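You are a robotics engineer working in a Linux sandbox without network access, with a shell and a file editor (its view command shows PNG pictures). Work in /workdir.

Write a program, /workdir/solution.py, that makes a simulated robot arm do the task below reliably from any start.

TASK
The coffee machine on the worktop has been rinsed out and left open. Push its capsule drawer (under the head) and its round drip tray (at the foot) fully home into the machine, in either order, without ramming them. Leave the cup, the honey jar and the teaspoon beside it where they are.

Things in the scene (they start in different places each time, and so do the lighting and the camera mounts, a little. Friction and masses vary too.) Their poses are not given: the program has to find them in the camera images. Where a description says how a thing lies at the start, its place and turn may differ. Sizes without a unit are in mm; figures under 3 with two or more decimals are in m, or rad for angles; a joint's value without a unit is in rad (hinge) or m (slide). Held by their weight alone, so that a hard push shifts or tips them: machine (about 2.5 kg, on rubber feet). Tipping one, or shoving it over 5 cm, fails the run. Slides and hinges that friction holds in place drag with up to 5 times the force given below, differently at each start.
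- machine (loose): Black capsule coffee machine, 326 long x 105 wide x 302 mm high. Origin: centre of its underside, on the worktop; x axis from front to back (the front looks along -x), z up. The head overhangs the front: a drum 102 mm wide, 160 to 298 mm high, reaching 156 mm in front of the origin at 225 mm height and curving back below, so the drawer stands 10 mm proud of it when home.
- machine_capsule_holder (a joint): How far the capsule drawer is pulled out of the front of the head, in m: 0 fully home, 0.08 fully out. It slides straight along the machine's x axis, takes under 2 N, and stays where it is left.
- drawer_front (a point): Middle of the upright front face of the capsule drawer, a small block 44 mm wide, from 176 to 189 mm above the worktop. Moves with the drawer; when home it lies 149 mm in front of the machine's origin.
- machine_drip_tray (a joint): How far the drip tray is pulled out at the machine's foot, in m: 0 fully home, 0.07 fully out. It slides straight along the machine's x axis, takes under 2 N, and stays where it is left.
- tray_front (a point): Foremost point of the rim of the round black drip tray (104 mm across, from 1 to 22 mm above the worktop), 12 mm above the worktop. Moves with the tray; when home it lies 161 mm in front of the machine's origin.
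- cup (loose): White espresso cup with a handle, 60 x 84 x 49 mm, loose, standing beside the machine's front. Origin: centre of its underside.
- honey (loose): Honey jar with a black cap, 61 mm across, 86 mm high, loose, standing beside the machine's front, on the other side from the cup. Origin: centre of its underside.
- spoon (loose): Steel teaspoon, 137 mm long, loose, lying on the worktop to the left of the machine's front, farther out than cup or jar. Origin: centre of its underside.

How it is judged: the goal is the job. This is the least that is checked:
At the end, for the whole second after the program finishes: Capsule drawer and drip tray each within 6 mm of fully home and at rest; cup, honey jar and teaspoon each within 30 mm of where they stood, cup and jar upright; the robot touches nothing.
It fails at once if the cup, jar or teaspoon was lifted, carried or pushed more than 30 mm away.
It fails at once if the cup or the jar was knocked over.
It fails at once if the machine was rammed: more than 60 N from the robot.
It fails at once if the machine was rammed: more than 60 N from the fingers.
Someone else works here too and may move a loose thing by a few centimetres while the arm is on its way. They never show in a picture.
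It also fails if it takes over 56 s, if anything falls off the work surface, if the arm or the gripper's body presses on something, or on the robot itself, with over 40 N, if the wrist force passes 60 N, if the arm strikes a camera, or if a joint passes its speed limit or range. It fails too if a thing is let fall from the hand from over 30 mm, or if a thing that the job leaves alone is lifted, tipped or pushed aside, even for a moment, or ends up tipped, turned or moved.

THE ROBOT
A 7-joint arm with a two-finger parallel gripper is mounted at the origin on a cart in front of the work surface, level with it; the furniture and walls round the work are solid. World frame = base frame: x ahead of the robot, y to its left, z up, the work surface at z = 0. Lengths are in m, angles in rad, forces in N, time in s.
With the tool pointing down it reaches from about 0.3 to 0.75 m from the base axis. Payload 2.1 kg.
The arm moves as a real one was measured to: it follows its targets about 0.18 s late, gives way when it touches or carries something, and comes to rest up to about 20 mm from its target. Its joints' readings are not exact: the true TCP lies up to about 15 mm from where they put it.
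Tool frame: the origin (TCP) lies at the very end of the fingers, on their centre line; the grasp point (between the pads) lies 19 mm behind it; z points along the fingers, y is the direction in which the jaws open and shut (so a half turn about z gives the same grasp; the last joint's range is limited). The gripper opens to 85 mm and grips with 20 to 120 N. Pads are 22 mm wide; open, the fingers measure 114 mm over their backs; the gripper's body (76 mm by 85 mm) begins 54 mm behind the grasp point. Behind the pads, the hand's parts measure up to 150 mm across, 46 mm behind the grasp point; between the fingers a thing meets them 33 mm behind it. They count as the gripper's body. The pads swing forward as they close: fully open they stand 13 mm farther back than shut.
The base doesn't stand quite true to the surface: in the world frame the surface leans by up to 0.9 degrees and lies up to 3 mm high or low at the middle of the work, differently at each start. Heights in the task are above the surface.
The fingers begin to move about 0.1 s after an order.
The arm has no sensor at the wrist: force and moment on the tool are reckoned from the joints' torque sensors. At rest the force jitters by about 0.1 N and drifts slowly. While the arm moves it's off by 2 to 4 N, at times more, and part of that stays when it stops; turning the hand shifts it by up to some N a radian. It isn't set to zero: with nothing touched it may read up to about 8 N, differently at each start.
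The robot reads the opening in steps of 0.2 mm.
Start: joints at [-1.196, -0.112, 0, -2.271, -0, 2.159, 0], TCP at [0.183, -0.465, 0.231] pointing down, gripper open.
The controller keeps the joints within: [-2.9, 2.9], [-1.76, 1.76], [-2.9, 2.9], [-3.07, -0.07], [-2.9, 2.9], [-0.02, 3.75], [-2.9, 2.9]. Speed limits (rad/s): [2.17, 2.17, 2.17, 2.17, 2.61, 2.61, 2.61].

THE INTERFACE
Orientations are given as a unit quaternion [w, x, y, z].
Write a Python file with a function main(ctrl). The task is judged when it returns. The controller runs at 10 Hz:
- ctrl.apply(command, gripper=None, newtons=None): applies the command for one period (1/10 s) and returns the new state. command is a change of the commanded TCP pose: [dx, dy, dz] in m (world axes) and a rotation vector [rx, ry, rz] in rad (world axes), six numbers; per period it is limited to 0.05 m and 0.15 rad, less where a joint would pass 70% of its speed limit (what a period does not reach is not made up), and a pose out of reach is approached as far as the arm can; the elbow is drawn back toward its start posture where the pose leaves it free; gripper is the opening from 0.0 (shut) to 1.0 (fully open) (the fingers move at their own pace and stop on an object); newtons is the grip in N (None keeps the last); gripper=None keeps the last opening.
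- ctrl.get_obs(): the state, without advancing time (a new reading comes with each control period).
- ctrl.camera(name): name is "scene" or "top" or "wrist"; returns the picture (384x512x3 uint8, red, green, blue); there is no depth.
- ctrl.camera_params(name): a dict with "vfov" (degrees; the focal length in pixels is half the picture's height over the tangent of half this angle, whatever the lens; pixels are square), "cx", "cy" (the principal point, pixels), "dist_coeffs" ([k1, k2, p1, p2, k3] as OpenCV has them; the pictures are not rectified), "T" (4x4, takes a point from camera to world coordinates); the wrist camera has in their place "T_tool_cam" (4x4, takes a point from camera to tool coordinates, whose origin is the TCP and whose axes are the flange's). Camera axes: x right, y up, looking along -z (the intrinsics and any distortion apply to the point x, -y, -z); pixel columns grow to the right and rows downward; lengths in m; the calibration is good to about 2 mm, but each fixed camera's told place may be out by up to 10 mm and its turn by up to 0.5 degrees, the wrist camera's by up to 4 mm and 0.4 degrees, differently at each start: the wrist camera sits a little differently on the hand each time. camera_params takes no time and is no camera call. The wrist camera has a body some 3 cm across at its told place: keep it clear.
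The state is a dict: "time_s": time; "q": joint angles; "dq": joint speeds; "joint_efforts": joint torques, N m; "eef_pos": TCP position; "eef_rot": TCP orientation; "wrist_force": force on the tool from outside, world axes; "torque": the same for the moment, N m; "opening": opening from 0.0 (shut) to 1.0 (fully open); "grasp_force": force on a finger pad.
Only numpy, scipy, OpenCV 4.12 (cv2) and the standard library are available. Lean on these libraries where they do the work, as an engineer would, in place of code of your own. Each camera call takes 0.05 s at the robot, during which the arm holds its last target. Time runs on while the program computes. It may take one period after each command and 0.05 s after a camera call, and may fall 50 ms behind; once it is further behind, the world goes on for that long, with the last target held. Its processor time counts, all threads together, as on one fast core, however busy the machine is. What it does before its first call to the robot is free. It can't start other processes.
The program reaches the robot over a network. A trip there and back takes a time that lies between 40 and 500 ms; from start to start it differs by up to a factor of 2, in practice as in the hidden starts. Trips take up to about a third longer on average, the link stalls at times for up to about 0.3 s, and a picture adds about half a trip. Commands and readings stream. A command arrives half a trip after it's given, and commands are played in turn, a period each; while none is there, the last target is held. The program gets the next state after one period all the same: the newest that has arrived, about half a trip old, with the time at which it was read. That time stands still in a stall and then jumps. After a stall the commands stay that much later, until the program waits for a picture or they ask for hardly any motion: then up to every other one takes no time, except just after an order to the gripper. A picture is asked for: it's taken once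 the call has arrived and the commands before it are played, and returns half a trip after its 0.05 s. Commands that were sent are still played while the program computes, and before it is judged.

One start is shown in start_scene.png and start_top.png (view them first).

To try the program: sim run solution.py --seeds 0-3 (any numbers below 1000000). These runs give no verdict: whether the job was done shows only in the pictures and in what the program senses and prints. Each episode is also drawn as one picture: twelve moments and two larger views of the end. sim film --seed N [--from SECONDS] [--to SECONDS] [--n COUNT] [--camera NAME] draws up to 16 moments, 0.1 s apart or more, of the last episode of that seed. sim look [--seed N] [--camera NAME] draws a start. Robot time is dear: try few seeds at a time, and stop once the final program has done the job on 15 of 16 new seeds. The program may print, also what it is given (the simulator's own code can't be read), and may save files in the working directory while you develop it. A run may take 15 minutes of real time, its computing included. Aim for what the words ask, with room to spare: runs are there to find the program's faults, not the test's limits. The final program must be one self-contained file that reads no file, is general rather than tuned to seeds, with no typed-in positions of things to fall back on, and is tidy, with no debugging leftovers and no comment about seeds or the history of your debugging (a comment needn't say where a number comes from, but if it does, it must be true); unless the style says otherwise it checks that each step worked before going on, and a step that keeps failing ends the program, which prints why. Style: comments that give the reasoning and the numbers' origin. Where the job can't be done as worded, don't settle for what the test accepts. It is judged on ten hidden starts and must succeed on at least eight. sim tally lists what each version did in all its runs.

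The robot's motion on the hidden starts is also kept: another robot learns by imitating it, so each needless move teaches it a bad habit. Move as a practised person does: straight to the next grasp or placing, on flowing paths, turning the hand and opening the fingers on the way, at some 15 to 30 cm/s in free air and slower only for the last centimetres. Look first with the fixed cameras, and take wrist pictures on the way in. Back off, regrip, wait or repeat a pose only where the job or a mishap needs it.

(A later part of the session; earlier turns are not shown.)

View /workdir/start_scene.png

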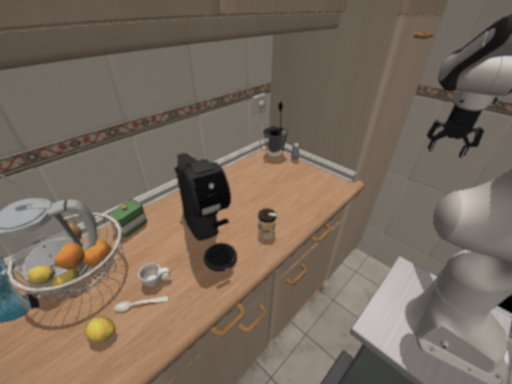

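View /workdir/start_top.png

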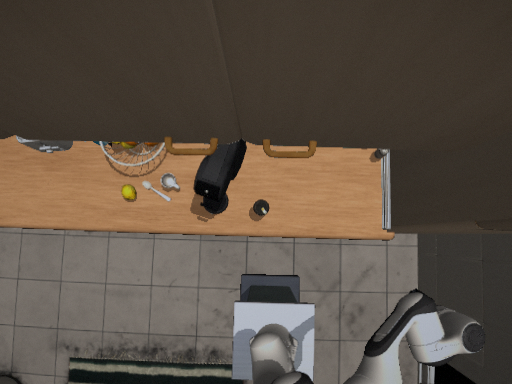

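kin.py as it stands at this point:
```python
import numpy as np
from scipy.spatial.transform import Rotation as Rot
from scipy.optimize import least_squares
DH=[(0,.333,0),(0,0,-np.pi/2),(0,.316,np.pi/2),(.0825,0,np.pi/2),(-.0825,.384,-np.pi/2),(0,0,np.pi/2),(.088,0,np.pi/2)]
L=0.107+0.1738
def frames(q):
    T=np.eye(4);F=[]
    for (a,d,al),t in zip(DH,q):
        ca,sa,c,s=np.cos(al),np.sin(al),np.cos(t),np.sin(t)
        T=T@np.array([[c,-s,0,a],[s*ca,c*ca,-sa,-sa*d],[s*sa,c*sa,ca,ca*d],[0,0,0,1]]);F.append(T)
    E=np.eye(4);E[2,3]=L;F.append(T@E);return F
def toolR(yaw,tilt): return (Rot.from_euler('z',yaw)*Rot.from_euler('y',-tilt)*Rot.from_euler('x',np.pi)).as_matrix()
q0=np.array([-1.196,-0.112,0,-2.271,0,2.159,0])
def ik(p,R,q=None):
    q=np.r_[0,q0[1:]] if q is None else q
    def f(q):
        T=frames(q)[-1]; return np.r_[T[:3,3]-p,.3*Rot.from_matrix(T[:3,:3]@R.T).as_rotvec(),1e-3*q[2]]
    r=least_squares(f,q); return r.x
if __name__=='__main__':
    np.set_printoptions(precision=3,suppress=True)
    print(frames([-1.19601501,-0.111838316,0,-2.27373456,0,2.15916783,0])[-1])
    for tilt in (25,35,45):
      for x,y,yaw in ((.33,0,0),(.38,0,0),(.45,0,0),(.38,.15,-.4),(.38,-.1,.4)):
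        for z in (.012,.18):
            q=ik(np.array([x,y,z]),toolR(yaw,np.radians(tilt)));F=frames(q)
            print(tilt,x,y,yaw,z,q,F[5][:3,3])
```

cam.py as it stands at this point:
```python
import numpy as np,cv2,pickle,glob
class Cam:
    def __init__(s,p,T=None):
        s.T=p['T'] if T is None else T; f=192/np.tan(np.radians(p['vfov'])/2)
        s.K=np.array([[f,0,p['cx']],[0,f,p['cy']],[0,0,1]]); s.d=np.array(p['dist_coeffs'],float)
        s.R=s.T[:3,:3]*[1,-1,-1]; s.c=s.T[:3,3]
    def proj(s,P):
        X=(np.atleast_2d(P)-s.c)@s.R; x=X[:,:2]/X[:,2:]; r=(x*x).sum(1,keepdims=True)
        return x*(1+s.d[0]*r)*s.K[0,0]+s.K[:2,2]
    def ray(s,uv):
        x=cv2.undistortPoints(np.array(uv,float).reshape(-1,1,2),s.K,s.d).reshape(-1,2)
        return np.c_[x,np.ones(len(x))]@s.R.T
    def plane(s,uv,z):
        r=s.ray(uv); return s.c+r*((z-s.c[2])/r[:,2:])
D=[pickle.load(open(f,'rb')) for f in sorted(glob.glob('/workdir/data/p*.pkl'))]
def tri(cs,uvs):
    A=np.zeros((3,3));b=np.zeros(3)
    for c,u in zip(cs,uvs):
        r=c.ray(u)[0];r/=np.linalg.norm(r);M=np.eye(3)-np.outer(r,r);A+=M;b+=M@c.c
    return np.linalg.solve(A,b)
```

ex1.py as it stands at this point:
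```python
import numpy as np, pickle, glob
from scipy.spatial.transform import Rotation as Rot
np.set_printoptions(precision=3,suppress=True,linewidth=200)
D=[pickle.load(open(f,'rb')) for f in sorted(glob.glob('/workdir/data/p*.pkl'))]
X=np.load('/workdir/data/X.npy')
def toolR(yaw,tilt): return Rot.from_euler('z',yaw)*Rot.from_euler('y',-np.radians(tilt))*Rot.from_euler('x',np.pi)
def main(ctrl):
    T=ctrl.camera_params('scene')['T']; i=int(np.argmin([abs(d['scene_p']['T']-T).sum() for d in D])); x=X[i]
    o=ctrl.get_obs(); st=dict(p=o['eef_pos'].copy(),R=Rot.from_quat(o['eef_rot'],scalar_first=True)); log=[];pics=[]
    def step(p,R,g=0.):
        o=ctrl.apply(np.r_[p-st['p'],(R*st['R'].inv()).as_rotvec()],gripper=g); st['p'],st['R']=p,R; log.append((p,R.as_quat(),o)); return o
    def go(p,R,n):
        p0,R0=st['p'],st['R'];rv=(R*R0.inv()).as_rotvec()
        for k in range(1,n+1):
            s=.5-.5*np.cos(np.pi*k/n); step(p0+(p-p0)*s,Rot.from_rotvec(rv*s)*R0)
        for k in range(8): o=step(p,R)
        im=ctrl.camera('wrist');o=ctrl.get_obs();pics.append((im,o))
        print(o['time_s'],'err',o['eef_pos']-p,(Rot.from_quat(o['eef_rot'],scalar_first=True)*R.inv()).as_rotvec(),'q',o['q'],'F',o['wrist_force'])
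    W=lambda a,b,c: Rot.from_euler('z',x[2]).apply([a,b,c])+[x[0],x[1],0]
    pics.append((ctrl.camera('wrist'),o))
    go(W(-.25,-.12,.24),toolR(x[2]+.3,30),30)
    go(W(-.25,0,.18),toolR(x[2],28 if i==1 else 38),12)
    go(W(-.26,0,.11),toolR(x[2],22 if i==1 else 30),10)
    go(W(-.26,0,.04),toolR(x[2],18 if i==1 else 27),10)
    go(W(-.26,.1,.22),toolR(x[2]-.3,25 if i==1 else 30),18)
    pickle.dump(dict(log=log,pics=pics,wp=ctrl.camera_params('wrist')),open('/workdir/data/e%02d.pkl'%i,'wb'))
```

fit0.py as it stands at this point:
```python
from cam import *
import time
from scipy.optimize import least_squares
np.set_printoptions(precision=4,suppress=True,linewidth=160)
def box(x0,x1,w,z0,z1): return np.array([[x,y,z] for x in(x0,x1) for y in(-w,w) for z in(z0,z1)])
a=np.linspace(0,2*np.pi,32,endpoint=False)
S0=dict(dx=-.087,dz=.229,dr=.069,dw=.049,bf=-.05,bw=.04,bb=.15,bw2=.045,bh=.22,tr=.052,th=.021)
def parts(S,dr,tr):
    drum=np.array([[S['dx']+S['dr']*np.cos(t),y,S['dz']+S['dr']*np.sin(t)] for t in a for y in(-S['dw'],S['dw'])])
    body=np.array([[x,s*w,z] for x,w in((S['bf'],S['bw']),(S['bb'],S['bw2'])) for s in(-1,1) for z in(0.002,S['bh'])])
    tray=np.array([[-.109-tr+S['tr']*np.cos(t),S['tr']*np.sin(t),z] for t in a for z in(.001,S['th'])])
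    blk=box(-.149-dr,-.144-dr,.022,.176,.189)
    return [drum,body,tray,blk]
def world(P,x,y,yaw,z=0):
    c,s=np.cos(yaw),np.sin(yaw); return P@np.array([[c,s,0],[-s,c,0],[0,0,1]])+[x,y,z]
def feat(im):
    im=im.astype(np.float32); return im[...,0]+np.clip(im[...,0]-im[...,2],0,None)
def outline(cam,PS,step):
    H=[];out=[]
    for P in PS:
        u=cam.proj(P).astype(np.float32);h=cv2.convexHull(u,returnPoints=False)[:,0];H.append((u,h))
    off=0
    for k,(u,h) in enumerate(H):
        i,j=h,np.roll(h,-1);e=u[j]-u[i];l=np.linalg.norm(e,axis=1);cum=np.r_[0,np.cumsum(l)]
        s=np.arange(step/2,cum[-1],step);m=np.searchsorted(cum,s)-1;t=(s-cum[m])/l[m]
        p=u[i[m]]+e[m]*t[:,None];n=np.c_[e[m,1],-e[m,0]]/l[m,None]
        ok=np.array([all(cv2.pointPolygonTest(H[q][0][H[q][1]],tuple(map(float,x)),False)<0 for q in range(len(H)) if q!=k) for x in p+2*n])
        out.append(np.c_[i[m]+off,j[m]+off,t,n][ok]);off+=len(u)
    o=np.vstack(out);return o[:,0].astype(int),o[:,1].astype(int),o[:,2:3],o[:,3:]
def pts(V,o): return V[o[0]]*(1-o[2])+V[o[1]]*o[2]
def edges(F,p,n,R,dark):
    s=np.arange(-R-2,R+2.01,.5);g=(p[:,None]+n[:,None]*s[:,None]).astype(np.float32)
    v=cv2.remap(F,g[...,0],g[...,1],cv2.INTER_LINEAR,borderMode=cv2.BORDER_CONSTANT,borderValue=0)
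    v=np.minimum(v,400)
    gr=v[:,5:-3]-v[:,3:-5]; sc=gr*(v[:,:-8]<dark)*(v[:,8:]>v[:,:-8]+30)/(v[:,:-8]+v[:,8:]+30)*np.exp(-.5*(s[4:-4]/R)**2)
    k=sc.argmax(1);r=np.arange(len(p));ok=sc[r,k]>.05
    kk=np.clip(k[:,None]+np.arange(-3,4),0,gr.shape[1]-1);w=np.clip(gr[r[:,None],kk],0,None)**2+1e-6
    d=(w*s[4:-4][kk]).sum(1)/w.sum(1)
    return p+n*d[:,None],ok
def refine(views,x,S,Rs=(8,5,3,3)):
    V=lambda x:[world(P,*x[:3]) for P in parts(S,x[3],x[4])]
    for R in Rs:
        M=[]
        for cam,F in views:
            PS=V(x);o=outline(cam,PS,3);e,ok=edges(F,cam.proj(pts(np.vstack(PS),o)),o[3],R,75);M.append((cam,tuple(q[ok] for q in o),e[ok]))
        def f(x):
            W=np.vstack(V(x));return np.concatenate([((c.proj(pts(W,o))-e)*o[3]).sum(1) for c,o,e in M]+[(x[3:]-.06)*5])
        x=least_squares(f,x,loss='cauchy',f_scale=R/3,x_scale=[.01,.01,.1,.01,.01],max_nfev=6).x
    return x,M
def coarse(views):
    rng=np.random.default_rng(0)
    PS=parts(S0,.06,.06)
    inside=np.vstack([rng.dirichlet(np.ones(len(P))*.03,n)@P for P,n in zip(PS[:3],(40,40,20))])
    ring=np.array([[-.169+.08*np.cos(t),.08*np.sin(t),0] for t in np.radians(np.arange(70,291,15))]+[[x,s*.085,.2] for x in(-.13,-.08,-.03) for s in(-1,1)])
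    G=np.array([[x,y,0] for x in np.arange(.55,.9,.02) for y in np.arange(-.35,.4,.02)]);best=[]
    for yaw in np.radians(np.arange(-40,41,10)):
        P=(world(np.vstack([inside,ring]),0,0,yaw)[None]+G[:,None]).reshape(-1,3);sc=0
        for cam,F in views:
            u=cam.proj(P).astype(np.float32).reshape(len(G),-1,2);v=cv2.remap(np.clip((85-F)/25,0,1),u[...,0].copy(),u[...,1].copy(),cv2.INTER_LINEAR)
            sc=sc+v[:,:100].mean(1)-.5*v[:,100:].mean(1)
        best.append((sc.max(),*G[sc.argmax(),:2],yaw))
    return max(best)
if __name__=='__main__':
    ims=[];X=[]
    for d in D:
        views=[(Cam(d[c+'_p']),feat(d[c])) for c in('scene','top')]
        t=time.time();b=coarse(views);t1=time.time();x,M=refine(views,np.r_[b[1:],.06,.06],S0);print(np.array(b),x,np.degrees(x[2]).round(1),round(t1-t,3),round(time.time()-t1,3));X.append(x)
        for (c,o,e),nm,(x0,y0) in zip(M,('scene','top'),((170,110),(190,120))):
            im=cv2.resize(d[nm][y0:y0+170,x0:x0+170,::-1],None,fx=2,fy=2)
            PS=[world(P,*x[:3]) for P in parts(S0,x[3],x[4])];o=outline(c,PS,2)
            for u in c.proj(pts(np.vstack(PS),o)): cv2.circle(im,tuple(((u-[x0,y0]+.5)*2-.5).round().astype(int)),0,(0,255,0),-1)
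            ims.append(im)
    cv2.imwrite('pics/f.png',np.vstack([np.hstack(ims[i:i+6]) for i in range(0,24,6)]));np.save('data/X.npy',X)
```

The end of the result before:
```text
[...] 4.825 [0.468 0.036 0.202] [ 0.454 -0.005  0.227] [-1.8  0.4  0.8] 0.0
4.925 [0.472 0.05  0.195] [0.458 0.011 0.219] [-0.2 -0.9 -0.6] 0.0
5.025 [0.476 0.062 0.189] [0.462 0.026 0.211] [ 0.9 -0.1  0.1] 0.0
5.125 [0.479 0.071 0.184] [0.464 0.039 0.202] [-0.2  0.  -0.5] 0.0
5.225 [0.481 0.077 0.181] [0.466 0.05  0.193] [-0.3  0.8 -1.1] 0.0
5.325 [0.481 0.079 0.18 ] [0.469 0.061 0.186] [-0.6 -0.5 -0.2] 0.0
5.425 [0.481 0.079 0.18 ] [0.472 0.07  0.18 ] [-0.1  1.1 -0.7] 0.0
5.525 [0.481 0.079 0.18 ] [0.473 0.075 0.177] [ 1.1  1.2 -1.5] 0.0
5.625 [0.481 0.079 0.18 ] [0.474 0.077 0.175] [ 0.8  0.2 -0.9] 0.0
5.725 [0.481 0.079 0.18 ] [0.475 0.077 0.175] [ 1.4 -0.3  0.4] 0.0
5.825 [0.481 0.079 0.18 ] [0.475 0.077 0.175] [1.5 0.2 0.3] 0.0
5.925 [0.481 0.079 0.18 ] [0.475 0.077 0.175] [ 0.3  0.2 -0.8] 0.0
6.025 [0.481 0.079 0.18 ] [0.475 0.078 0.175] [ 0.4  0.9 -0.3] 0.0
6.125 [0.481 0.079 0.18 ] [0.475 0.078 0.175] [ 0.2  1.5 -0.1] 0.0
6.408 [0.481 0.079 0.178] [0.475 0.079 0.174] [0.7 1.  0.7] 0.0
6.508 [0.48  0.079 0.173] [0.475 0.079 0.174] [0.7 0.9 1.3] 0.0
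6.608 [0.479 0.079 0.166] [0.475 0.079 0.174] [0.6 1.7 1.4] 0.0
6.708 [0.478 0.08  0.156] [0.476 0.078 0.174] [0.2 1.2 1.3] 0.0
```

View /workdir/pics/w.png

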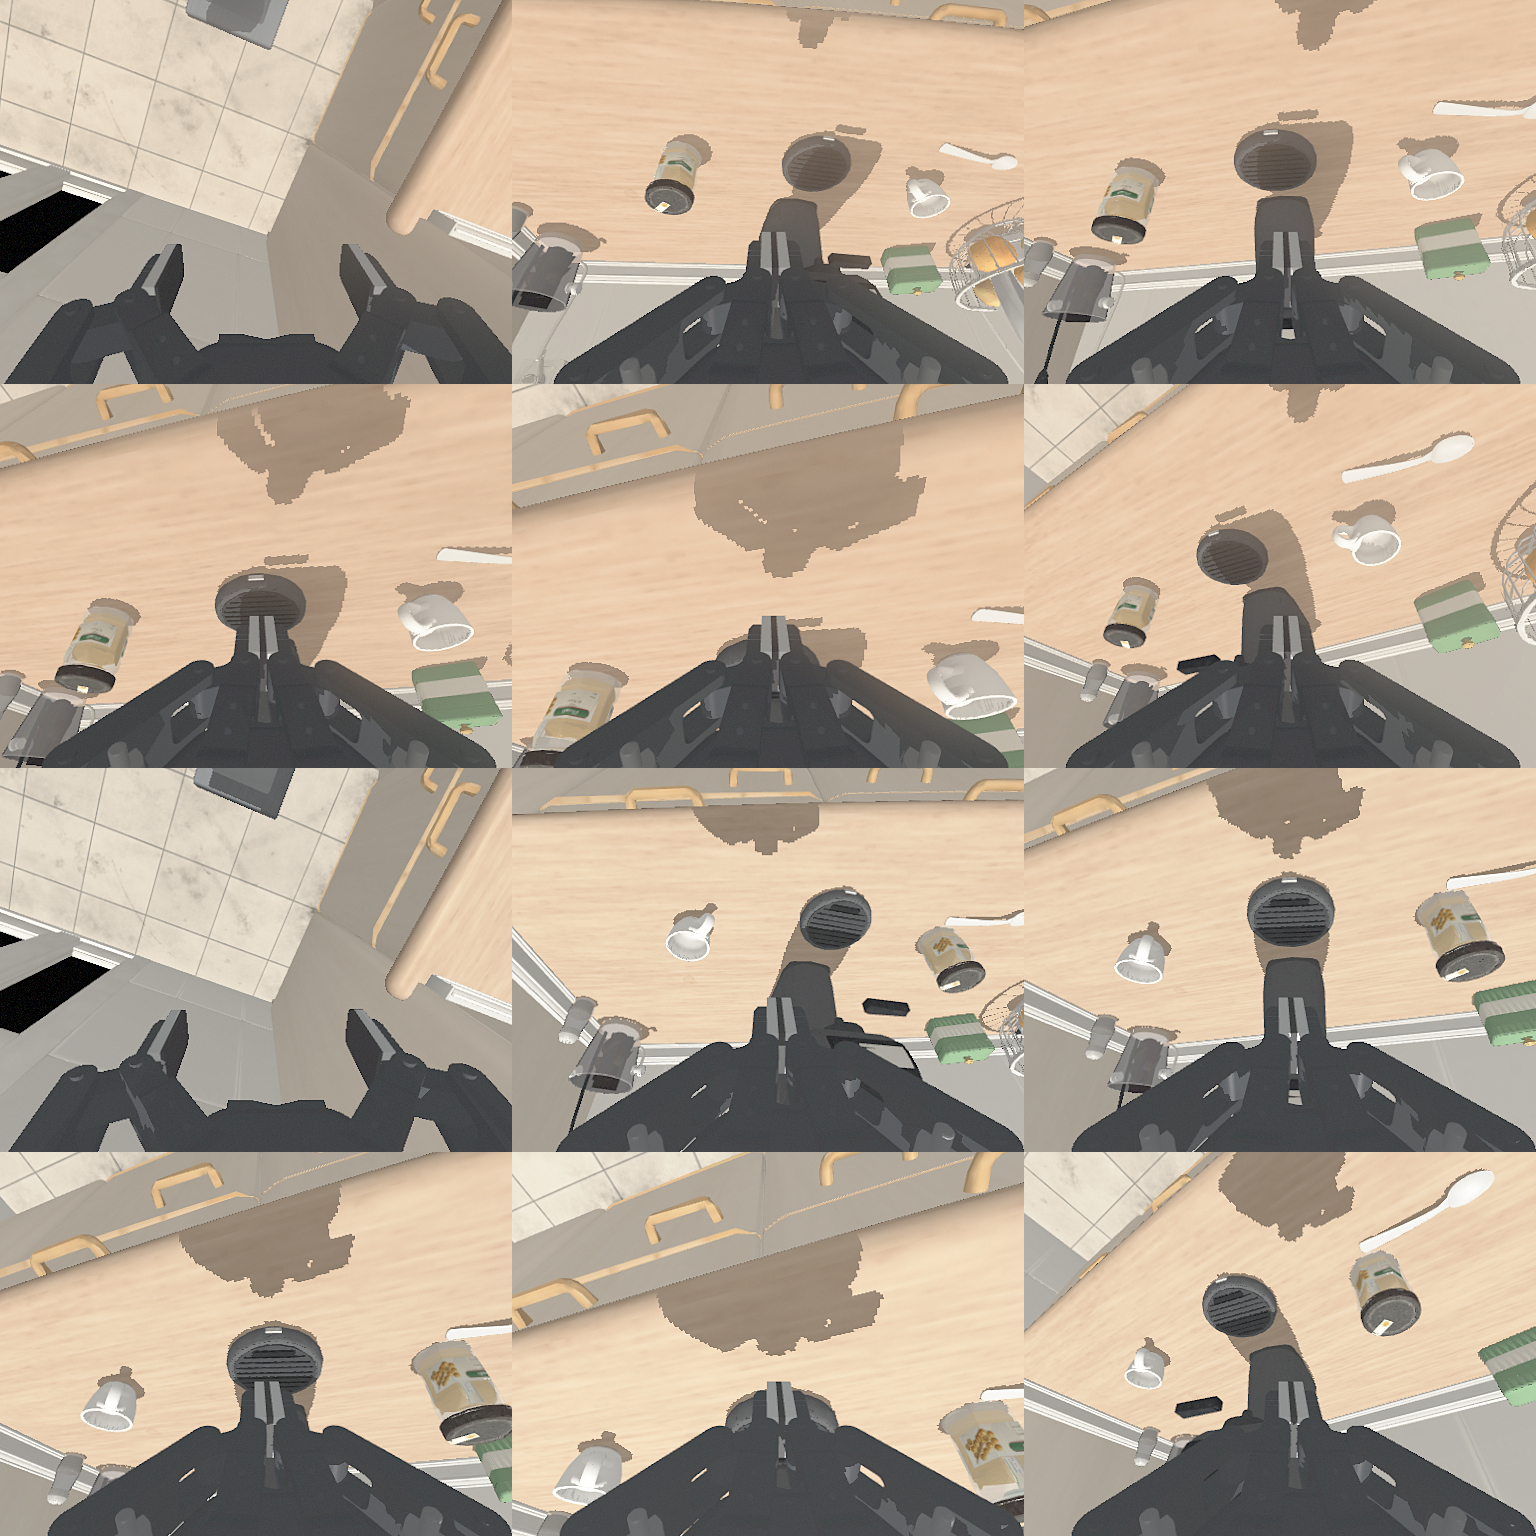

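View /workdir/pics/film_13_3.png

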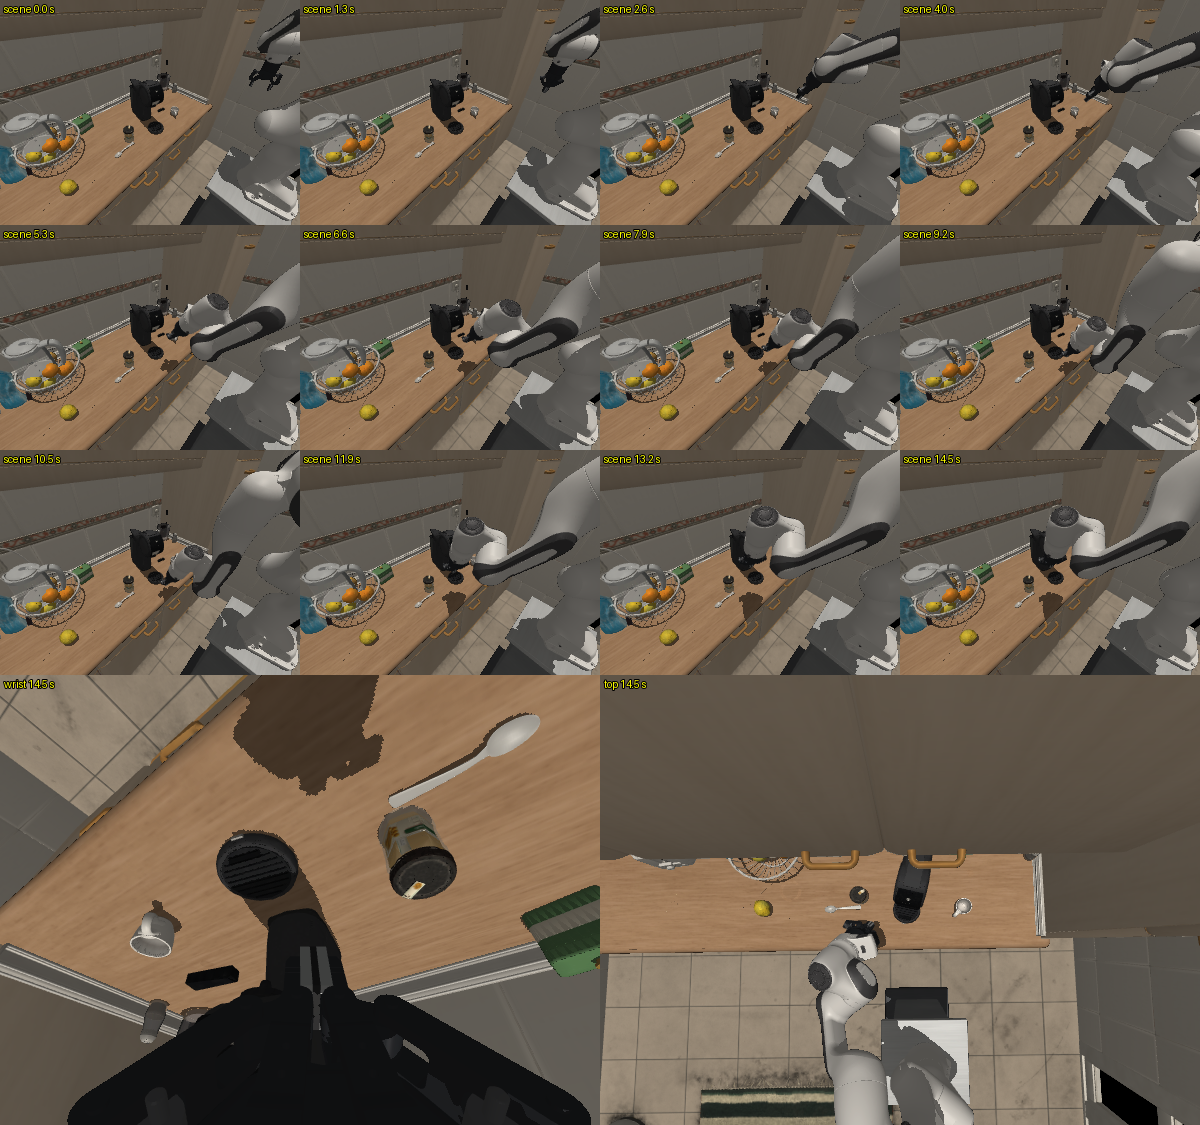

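```bash
cd /workdir; cat > emu.py <<'E'
from kin import *
import pickle
np.set_printoptions(precision=2,suppress=True,linewidth=200)
def jac(q):
    F=frames(q);p=F[-1][:3,3]
    return F[-1],np.array([np.r_[np.cross(f[:3,2],p-f[:3,3]),f[:3,2]] for f in F[:7]]).T
def step(q,p,R,k):
    for it in range(4):
        T,J=jac(q);e=np.r_[p-T[:3,3],Rot.from_matrix(R@T[:3,:3].T).as_rotvec()]
        Ji=J.T@np.linalg.inv(J@J.T+1e-5*np.eye(6));q=q+Ji@e
        if it==0:q=q+k*(np.eye(7)-Ji@J)@(q0-q)
    return q
if __name__=='__main__':
  for n in('00','05'):
    E=pickle.load(open(f'data/e{n}.pkl','rb'));L=E['log']
    for k in (0,.003,.01,.03,.1):
        q=q0.copy();Q=[]
        for p,r,o in L: q=step(q,p,Rot.from_quat(r).as_matrix(),k);Q.append(q)
        print(k,[ (Q[i]-L[i][2]['q'])[[0,2,3,4,5]] for i in(37,57,93,119)])
E
python3 emu.py
python3 -c "
from kin import *
for z in (.012,.1,.18,.24):
  row=[]
  for r in np.arange(.34,.62,.03):
    best=None;q=None
    for t in range(-10,60,1):
      q=ik(np.array([r,0,z]),toolR(0,np.radians(t)),q)
      if q[3]<-2.97 or q[5]>3.63: break
      best=t
    row.append((round(float(r),2),best))
  print(z,row)
"
```

```text
0 [array([-0.13,  0.15,  0.03,  0.16, -0.02]), array([-0.07,  0.17,  0.04,  0.41, -0.01]), array([-0.02,  0.15,  0.03,  0.57,  0.01]), array([-0.06,  0.05,  0.04,  0.54, -0.06])]
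0.003 [array([-0.12,  0.14,  0.03,  0.15, -0.02]), array([-0.07,  0.16,  0.03,  0.38, -0.01]), array([-0.02,  0.14,  0.03,  0.52,  0.01]), array([-0.06,  0.05,  0.04,  0.51, -0.05])]
0.01 [array([-0.11,  0.13,  0.03,  0.13, -0.01]), array([-0.07,  0.15,  0.03,  0.34, -0.01]), array([-0.02,  0.13,  0.02,  0.45,  0.01]), array([-0.05,  0.05,  0.04,  0.47, -0.05])]
0.03 [array([-0.08,  0.09,  0.03,  0.1 , -0.01]), array([-0.06,  0.12,  0.03,  0.25, -0.  ]), array([-0.01,  0.11,  0.02,  0.37,  0.01]), array([-0.05,  0.05,  0.03,  0.46, -0.04])]
0.1 [array([-0.03,  0.04,  0.02,  0.03,  0.  ]), array([-0.05,  0.1 ,  0.02,  0.15, -0.  ]), array([-0.01,  0.1 ,  0.02,  0.34,  0.01]), array([-0.06,  0.05,  0.04,  0.51, -0.05])]
0 [array([-0.05,  0.07,  0.02,  0.1 , -0.  ]), array([-0.04,  0.07,  0.02,  0.16, -0.01]), array([-0.09,  0.2 ,  0.02,  0.48,  0.01]), array([-0.21,  0.22,  0.03,  0.68, -0.06])]
0.003 [array([-0.04,  0.06,  0.02,  0.09,  0.  ]), array([-0.03,  0.06,  0.02,  0.13, -0.  ]), array([-0.08,  0.17,  0.01,  0.42,  0.01]), array([-0.2 ,  0.21,  0.03,  0.63, -0.05])]
0.01 [array([-0.03,  0.04,  0.02,  0.07,  0.  ]), array([-0.03,  0.04,  0.02,  0.08, -0.  ]), array([-0.06,  0.13,  0.01,  0.33,  0.01]), array([-0.18,  0.2 ,  0.02,  0.54, -0.03])]
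0.03 [array([0.  , 0.01, 0.01, 0.02, 0.01]), array([-0.01,  0.01,  0.01, -0.03,  0.  ]), array([-0.04,  0.08,  0.01,  0.2 ,  0.01]), array([-0.16,  0.18,  0.02,  0.45, -0.02])]
0.1 [array([ 0.05, -0.06,  0.01, -0.06,  0.02]), array([-0.  , -0.04,  0.  , -0.18,  0.01]), array([-0.03,  0.06,  0.01,  0.13,  0.01]), array([-0.16,  0.17,  0.02,  0.44, -0.02])]
0.012 [(0.34, 4), (0.37, 12), (0.4, 21), (0.43, 25), (0.46, 27), (0.49, 28), (0.52, 30), (0.55, 32), (0.58, 34), (0.61, 36)]
0.1 [(0.34, 4), (0.37, 10), (0.4, 16), (0.43, 24), (0.46, 34), (0.49, 36), (0.52, 37), (0.55, 39), (0.58, 40), (0.61, 41)]
0.18 [(0.34, 9), (0.37, 14), (0.4, 20), (0.43, 26), (0.46, 33), (0.49, 42), (0.52, 45), (0.55, 46), (0.58, 47), (0.61, 48)]
0.24 [(0.34, 16), (0.37, 20), (0.4, 25), (0.43, 30), (0.46, 36), (0.49, 44), (0.52, 52), (0.55, 52), (0.58, 52), (0.61, 53)]
```

```bash
cd /workdir; python3 -c "
import pickle,cv2,numpy as np
g=lambda im:(255*(im/255.)**.5).astype(np.uint8)
P=[pickle.load(open(f'data/e{n}.pkl','rb'))['pics'] for n in ('00','05')]
ims=[cv2.resize(g(P[a][b][0][y:y+180,x:x+160,::-1]),None,fx=4,fy=4,interpolation=cv2.INTER_NEAREST) for a,b,x,y in ((0,1,230,110),(0,2,180,110),(0,5,130,120),(1,1,245,100),(1,2,190,95),(1,3,190,140))]
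cv2.imwrite('pics/w.png',np.vstack([np.hstack(ims[i:i+3]) for i in range(0,6,3)]))
print(P[0][2][0][120:245:3,255]);"
```

View /workdir/pics/w.png

```text
[[107  86  67]
 [157 123  93]
 [126 101  76]
 [ 85  69  57]
 [ 69  58  50]
 [ 69  60  52]
 [ 75  66  62]
 [ 67  58  52]
 [ 56  47  40]
 [ 55  45  39]
 [ 47  36  28]
 [ 52  43  38]
 [ 49  42  36]
 [ 46  38  31]
 [ 49  41  36]
 [ 42  33  28]
 [ 47  39  35]
 [ 47  41  37]
 [ 39  31  24]
 [ 43  36  32]
 [ 45  38  35]
 [ 43  38  34]
 [ 37  30  25]
 [ 46  40  38]
 [120  93  72]
 [123  97  74]
 [ 45  38  33]
 [ 52  47  44]
 [ 56  50  46]
 [ 54  49  46]
 [ 53  49  47]
 [ 53  49  46]
 [ 55  51  47]
 [ 54  50  47]
 [ 53  49  47]
 [ 53  48  46]
 [ 51  49  46]
 [ 53  49  48]
 [106 104 100]
 [105 103  99]
 [105 103  98]
 [105 103  99]]
```

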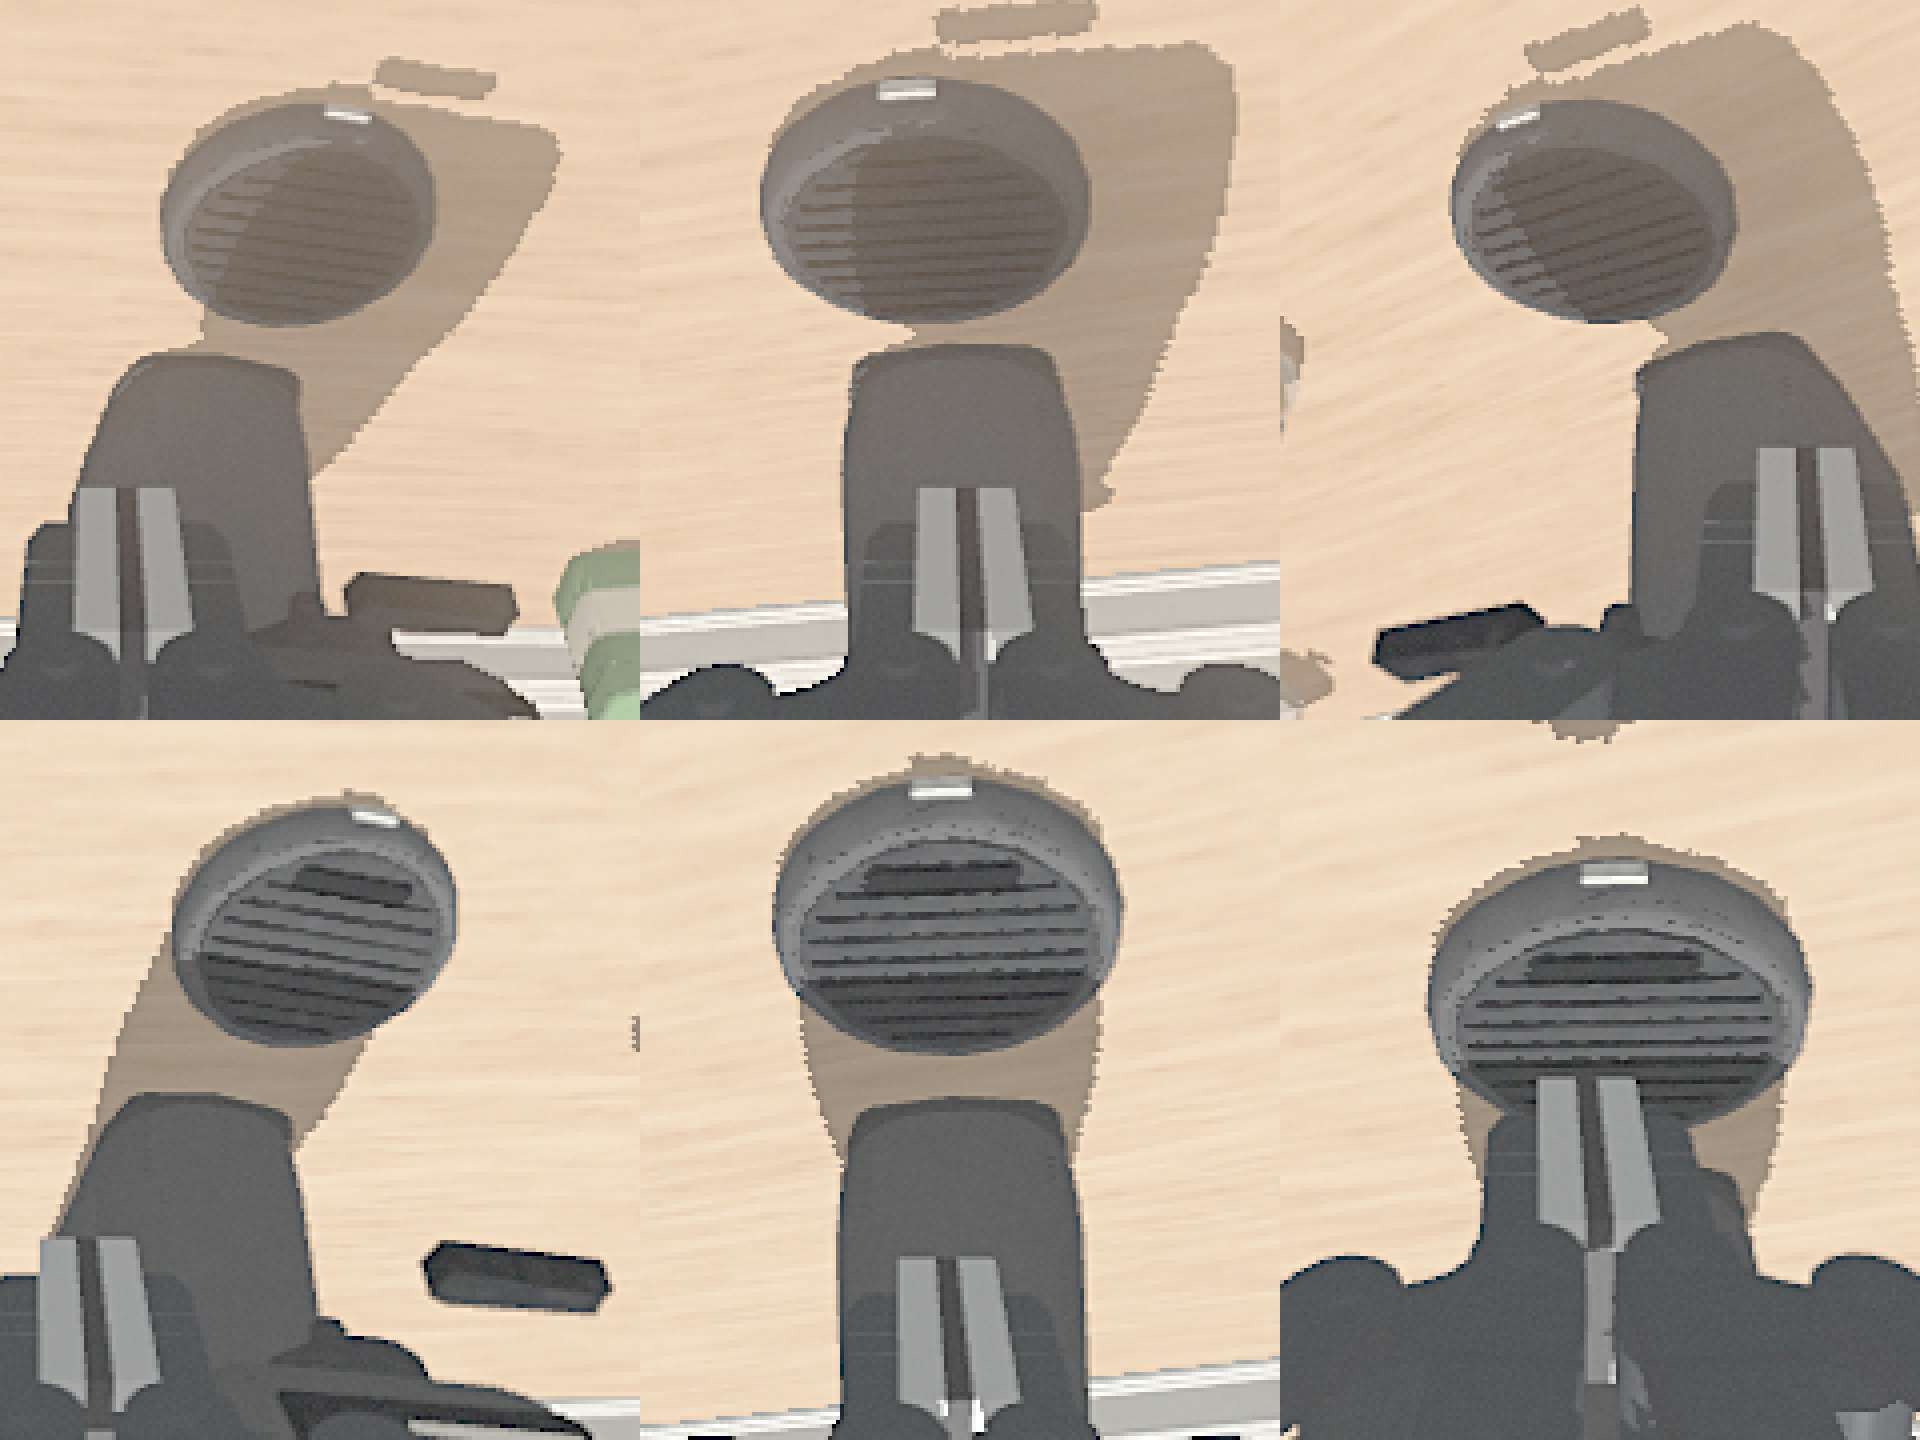

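```bash
cd /workdir; cat > bundle.py <<'E'
from cam import *
import fit0,sys,json,os
from fit0 import world,box,pts
from scipy.optimize import least_squares
from scipy.spatial.transform import Rotation as Rot
from scipy.sparse import lil_matrix
np.set_printoptions(precision=4,suppress=True,linewidth=160)
a=np.linspace(0,2*np.pi,32,endpoint=False)
S0=dict(dz=.229,dr=.069,dw=.046,dr2=.06,dw2=.051, f0=-.052,f1=-.047,w1=.036,f2=.02,w2=.048,f3=.11,w3=.042,f4=.16,w4=.02,
  t1=-.045,tw1=.04,tw2=.05,h2=.22,t3=.11,tw3=.042,h3=.2,t4=.16,tw4=.025,h4=.2,
  lx=.15,lz=.26,lw=.02,l2x=-.06,l2z=.295,l2w=.03,l3x=.06,l3z=.2,l3w=.035,r0=.05,r1=.052,z1=.008,r2=.047,bl=.006,bw=.022)
def parts(S,dr,tr):
    cx=-.156+S['dr']
    drum=np.array([[cx+r*np.cos(t),s*w,S['dz']+r*np.sin(t)] for t in a for s in(-1,1) for r,w in((S['dr'],S['dw']),(S['dr2'],S['dw2']))])
    m=lambda L:np.array([[x,s*w,z] for x,w,z in L for s in(-1,1)])
    body=m([(S['f0'],.015,.001),(S['f1'],S['w1'],.001),(S['f2'],S['w2'],.001),(S['f3'],S['w3'],.001),(S['f4'],S['w4'],.001),
      (S['t1'],S['tw1'],.17),(S['f2'],S['tw2'],S['h2']),(S['t3'],S['tw3'],S['h3']),(S['t4'],S['tw4'],S['h4'])])
    lever=m([(S['lx'],S['lw'],S['lz']),(S['l2x'],S['l2w'],S['l2z']),(S['l3x'],S['l3w'],S['l3z']),(-.06,.04,.2)])
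    tray=np.array([[-.109-tr+r*np.cos(t),r*np.sin(t),z] for t in a for r,z in((S['r0'],.001),(S['r1'],S['z1']),(S['r2'],.022))])
    blk=box(-.149-dr,-.149+S['bl']-dr,S['bw'],.176,.189)
    return [drum,body,lever,tray,blk]
HAND=[box(-.013,.013,.02,-.06,.002),np.vstack([box(-.02,.02,.035,-.04,-.039),box(-.035,.035,.075,-.09,-.075)])]
def feat(im):
    im=im.astype(np.float32); f=im[...,0]+np.clip(im[...,0]-im[...,2],0,None); return f
def outline(cam,PS,step,occ=()):
    H=[];out=[]
    for P in list(PS)+list(occ):
        u=cam.proj(P).astype(np.float32);h=cv2.convexHull(u,returnPoints=False)[:,0];H.append((u,h))
    off=0
    for k,(u,h) in enumerate(H[:len(PS)]):
        i,j=h,np.roll(h,-1);e=u[j]-u[i];l=np.linalg.norm(e,axis=1);cum=np.r_[0,np.cumsum(l)]
        s=np.arange(step/2,cum[-1],step);m=np.searchsorted(cum,s)-1;t=(s-cum[m])/l[m]
        p=u[i[m]]+e[m]*t[:,None];n=np.c_[e[m,1],-e[m,0]]/l[m,None]
        ok=np.array([all(cv2.pointPolygonTest(H[q][0][H[q][1]],tuple(map(float,x)),False)<0 for q in range(len(H)) if q!=k) for x in p+2*n])
        if occ: ok&=p[:,1]<272
        out.append(np.c_[i[m]+off,j[m]+off,t,n][ok]);off+=len(u)
    o=np.vstack(out);return o[:,0].astype(int),o[:,1].astype(int),o[:,2:3],o[:,3:]
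def toolT(o):
    T=np.eye(4);T[:3,:3]=Rot.from_quat(o['eef_rot'],scalar_first=True).as_matrix();T[:3,3]=o['eef_pos'];return T
X=np.load('data/X.npy');V=[]
for i,d in enumerate(D):
    for c in('scene','top'): V.append(dict(i=i,cam=Cam(d[c+'_p']),im=d[c],F=feat(d[c]),occ=(),dark=75,sig=.005,kind=c))
for i in(0,5):
    E=pickle.load(open('data/e%02d.pkl'%i,'rb'))
    for k in(1,2,3,5):
        im,o=E['pics'][k];T=toolT(o);V.append(dict(i=i,cam=Cam(E['wp'],T@E['wp']['T_tool_cam']),im=im,F=feat(im),occ=[h@T[:3,:3].T+T[:3,3] for h in HAND],dark=110,sig=.008,kind='wrist'))
keys=list(S0);s0=np.array([S0[k] for k in keys]);nS=len(keys);n=len(X)
z=np.r_[s0,X.ravel(),np.zeros(3*len(V))]
def un(z): return dict(zip(keys,z[:nS])),z[nS:nS+5*n].reshape(-1,5),z[nS+5*n:].reshape(-1,3)
def geo(S,x,off): return [world(P,*x[:3])+off for P in parts(S,x[3],x[4])]
for R in(10,8,6,5,4,3,3,2,2):
    S,X,O=un(z)
    for v,off in zip(V,O):
        PS=geo(S,X[v['i']],off);o=outline(v['cam'],PS,3,v['occ']);e,ok=fit0.edges(v['F'],v['cam'].proj(pts(np.vstack(PS),o)),o[3],R*(1.5 if v['occ'] else 1),v['dark']);v['o']=tuple(q[ok] for q in o);v['e']=e[ok]
    def res(v,W): return ((v['cam'].proj(pts(W,v['o']))-v['e'])*v['o'][3]).sum(1)
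    for it in range(3):
        S,X,O=un(z);Hs=np.zeros((len(z),)*2);g=np.zeros(len(z));allr=[]
        base=lambda S,x:np.vstack(parts(S,x[3],x[4]))
        B0=base(S,np.zeros(5));dB=[(base({**S,k:S[k]+1e-5},np.zeros(5))-B0) for k in keys]
        for j,v in enumerate(V):
            x=X[v['i']];B=base(S,x);W=world(B,*x[:3])+O[j];r=res(v,W);allr.append(r)
            J=[res(v,world(B+d,*x[:3])+O[j])-r for d in dB]+[res(v,world(base(S,x+d),*(x+d)[:3])+O[j])-r for d in np.eye(5)*1e-5]+[res(v,W+d)-r for d in np.eye(3)*1e-5]
            J=np.array(J).T/1e-5;idx=np.r_[:nS,nS+5*v['i']+np.arange(5),nS+5*n+3*j+np.arange(3)];w=1/(1+(r/(R/4))**2)*(3 if v['occ'] else 1)
            Hs[np.ix_(idx,idx)]+=J.T@(J*w[:,None]);g[idx]+=J.T@(w*r)
        pw=np.r_[np.full(nS,1/.004**2),np.full(5*n,10),np.repeat([4/v['sig']**2 for v in V],3)];z0=np.r_[s0,z[nS:nS+5*n],np.zeros(3*len(V))]
        pw[keys.index('r1')]=1e9
        z=z-np.linalg.solve(Hs+np.diag(pw),g+pw*(z-z0))
    print(R,np.median(abs(np.concatenate(allr))))
S,X,O=un(z);print({k:round(float(v),4) for k,v in S.items()});print(X);print(O[24:]);np.save('data/X2.npy',X)
ims=[]
for j in [0,2,4,6,1,3,12,18]+list(range(24,32)):
    v=V[j];x0,y0={'scene':(170,110),'top':(190,120),'wrist':(190,110)}[v['kind']]
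    im=cv2.resize((255*(v['im'][y0:y0+165,x0:x0+165,::-1]/255)**.6).astype(np.uint8),None,fx=3,fy=3)
    PS=geo(S,X[v['i']],O[j]);o=outline(v['cam'],PS,1,v['occ'])
    for u in v['cam'].proj(pts(np.vstack(PS),o)): cv2.circle(im,tuple(((u-[x0,y0]+.5)*3-.5).round().astype(int)),0,(0,255,0),-1)
    ims.append(im)
cv2.imwrite('pics/f.png',np.vstack([np.hstack(ims[i:i+4]) for i in range(0,16,4)]))
E
python3 bundle.py
```

View /workdir/pics/f.png

```text
10 0.4907749180440949
8 0.3847496386038237
6 0.38217412068998435
5 0.368955432089093
4 0.35592456655006766
3 0.3489570102745163
3 0.33719545268820816
2 0.32429138559211396
2 0.32286177838771724
{'dz': 0.23, 'dr': 0.0727, 'dw': 0.0375, 'dr2': 0.0604, 'dw2': 0.0498, 'f0': -0.0465, 'f1': -0.0404, 'w1': 0.0365, 'f2': 0.0074, 'w2': 0.0486, 'f3': 0.1084, 'w3': 0.0404, 'f4': 0.1574, 'w4': 0.0188, 't1': -0.0383, 'tw1': 0.0339, 'tw2': 0.048, 'h2': 0.2189, 't3': 0.1146, 'tw3': 0.0409, 'h3': 0.1991, 't4': 0.1486, 'tw4': 0.0213, 'h4': 0.1864, 'lx': 0.1416, 'lz': 0.2325, 'lw': 0.0187, 'l2x': -0.0626, 'l2z': 0.2914, 'l2w': 0.0492, 'l3x': 0.0608, 'l3z': 0.2011, 'l3w': 0.0423, 'r0': 0.0476, 'r1': 0.052, 'z1': 0.0075, 'r2': 0.049, 'bl': 0.0049, 'bw': 0.0217}
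[[ 0.7492  0.0981 -0.1132  0.0256  0.0321]
 [ 0.6264 -0.1163 -0.2348  0.0287  0.0372]
 [ 0.7121 -0.0002  0.1129  0.0351  0.0408]
 [ 0.7358  0.1081 -0.3721  0.0395  0.0389]
 [ 0.6672  0.0458 -0.1846  0.0252  0.0528]
 [ 0.7084  0.0216 -0.2277  0.0515  0.0423]
 [ 0.6444  0.0808 -0.1867  0.0462  0.0298]
 [ 0.6677  0.0708 -0.1342  0.039   0.0437]
 [ 0.6773  0.0419 -0.261   0.0395  0.0413]
 [ 0.7455  0.0485 -0.0031  0.0315  0.0433]
 [ 0.6882  0.0458 -0.1977  0.0219  0.0443]
 [ 0.7133  0.007  -0.2026  0.0473  0.0403]]
[[ 0.0039 -0.0066  0.0081]
 [ 0.0014 -0.0042  0.0071]
 [-0.     -0.0032  0.0059]
 [ 0.0027 -0.0074  0.01  ]
 [ 0.0014 -0.0026  0.0074]
 [ 0.0013  0.0043  0.006 ]
 [ 0.0018  0.0041  0.0028]
 [ 0.0038  0.0011  0.0097]]
```

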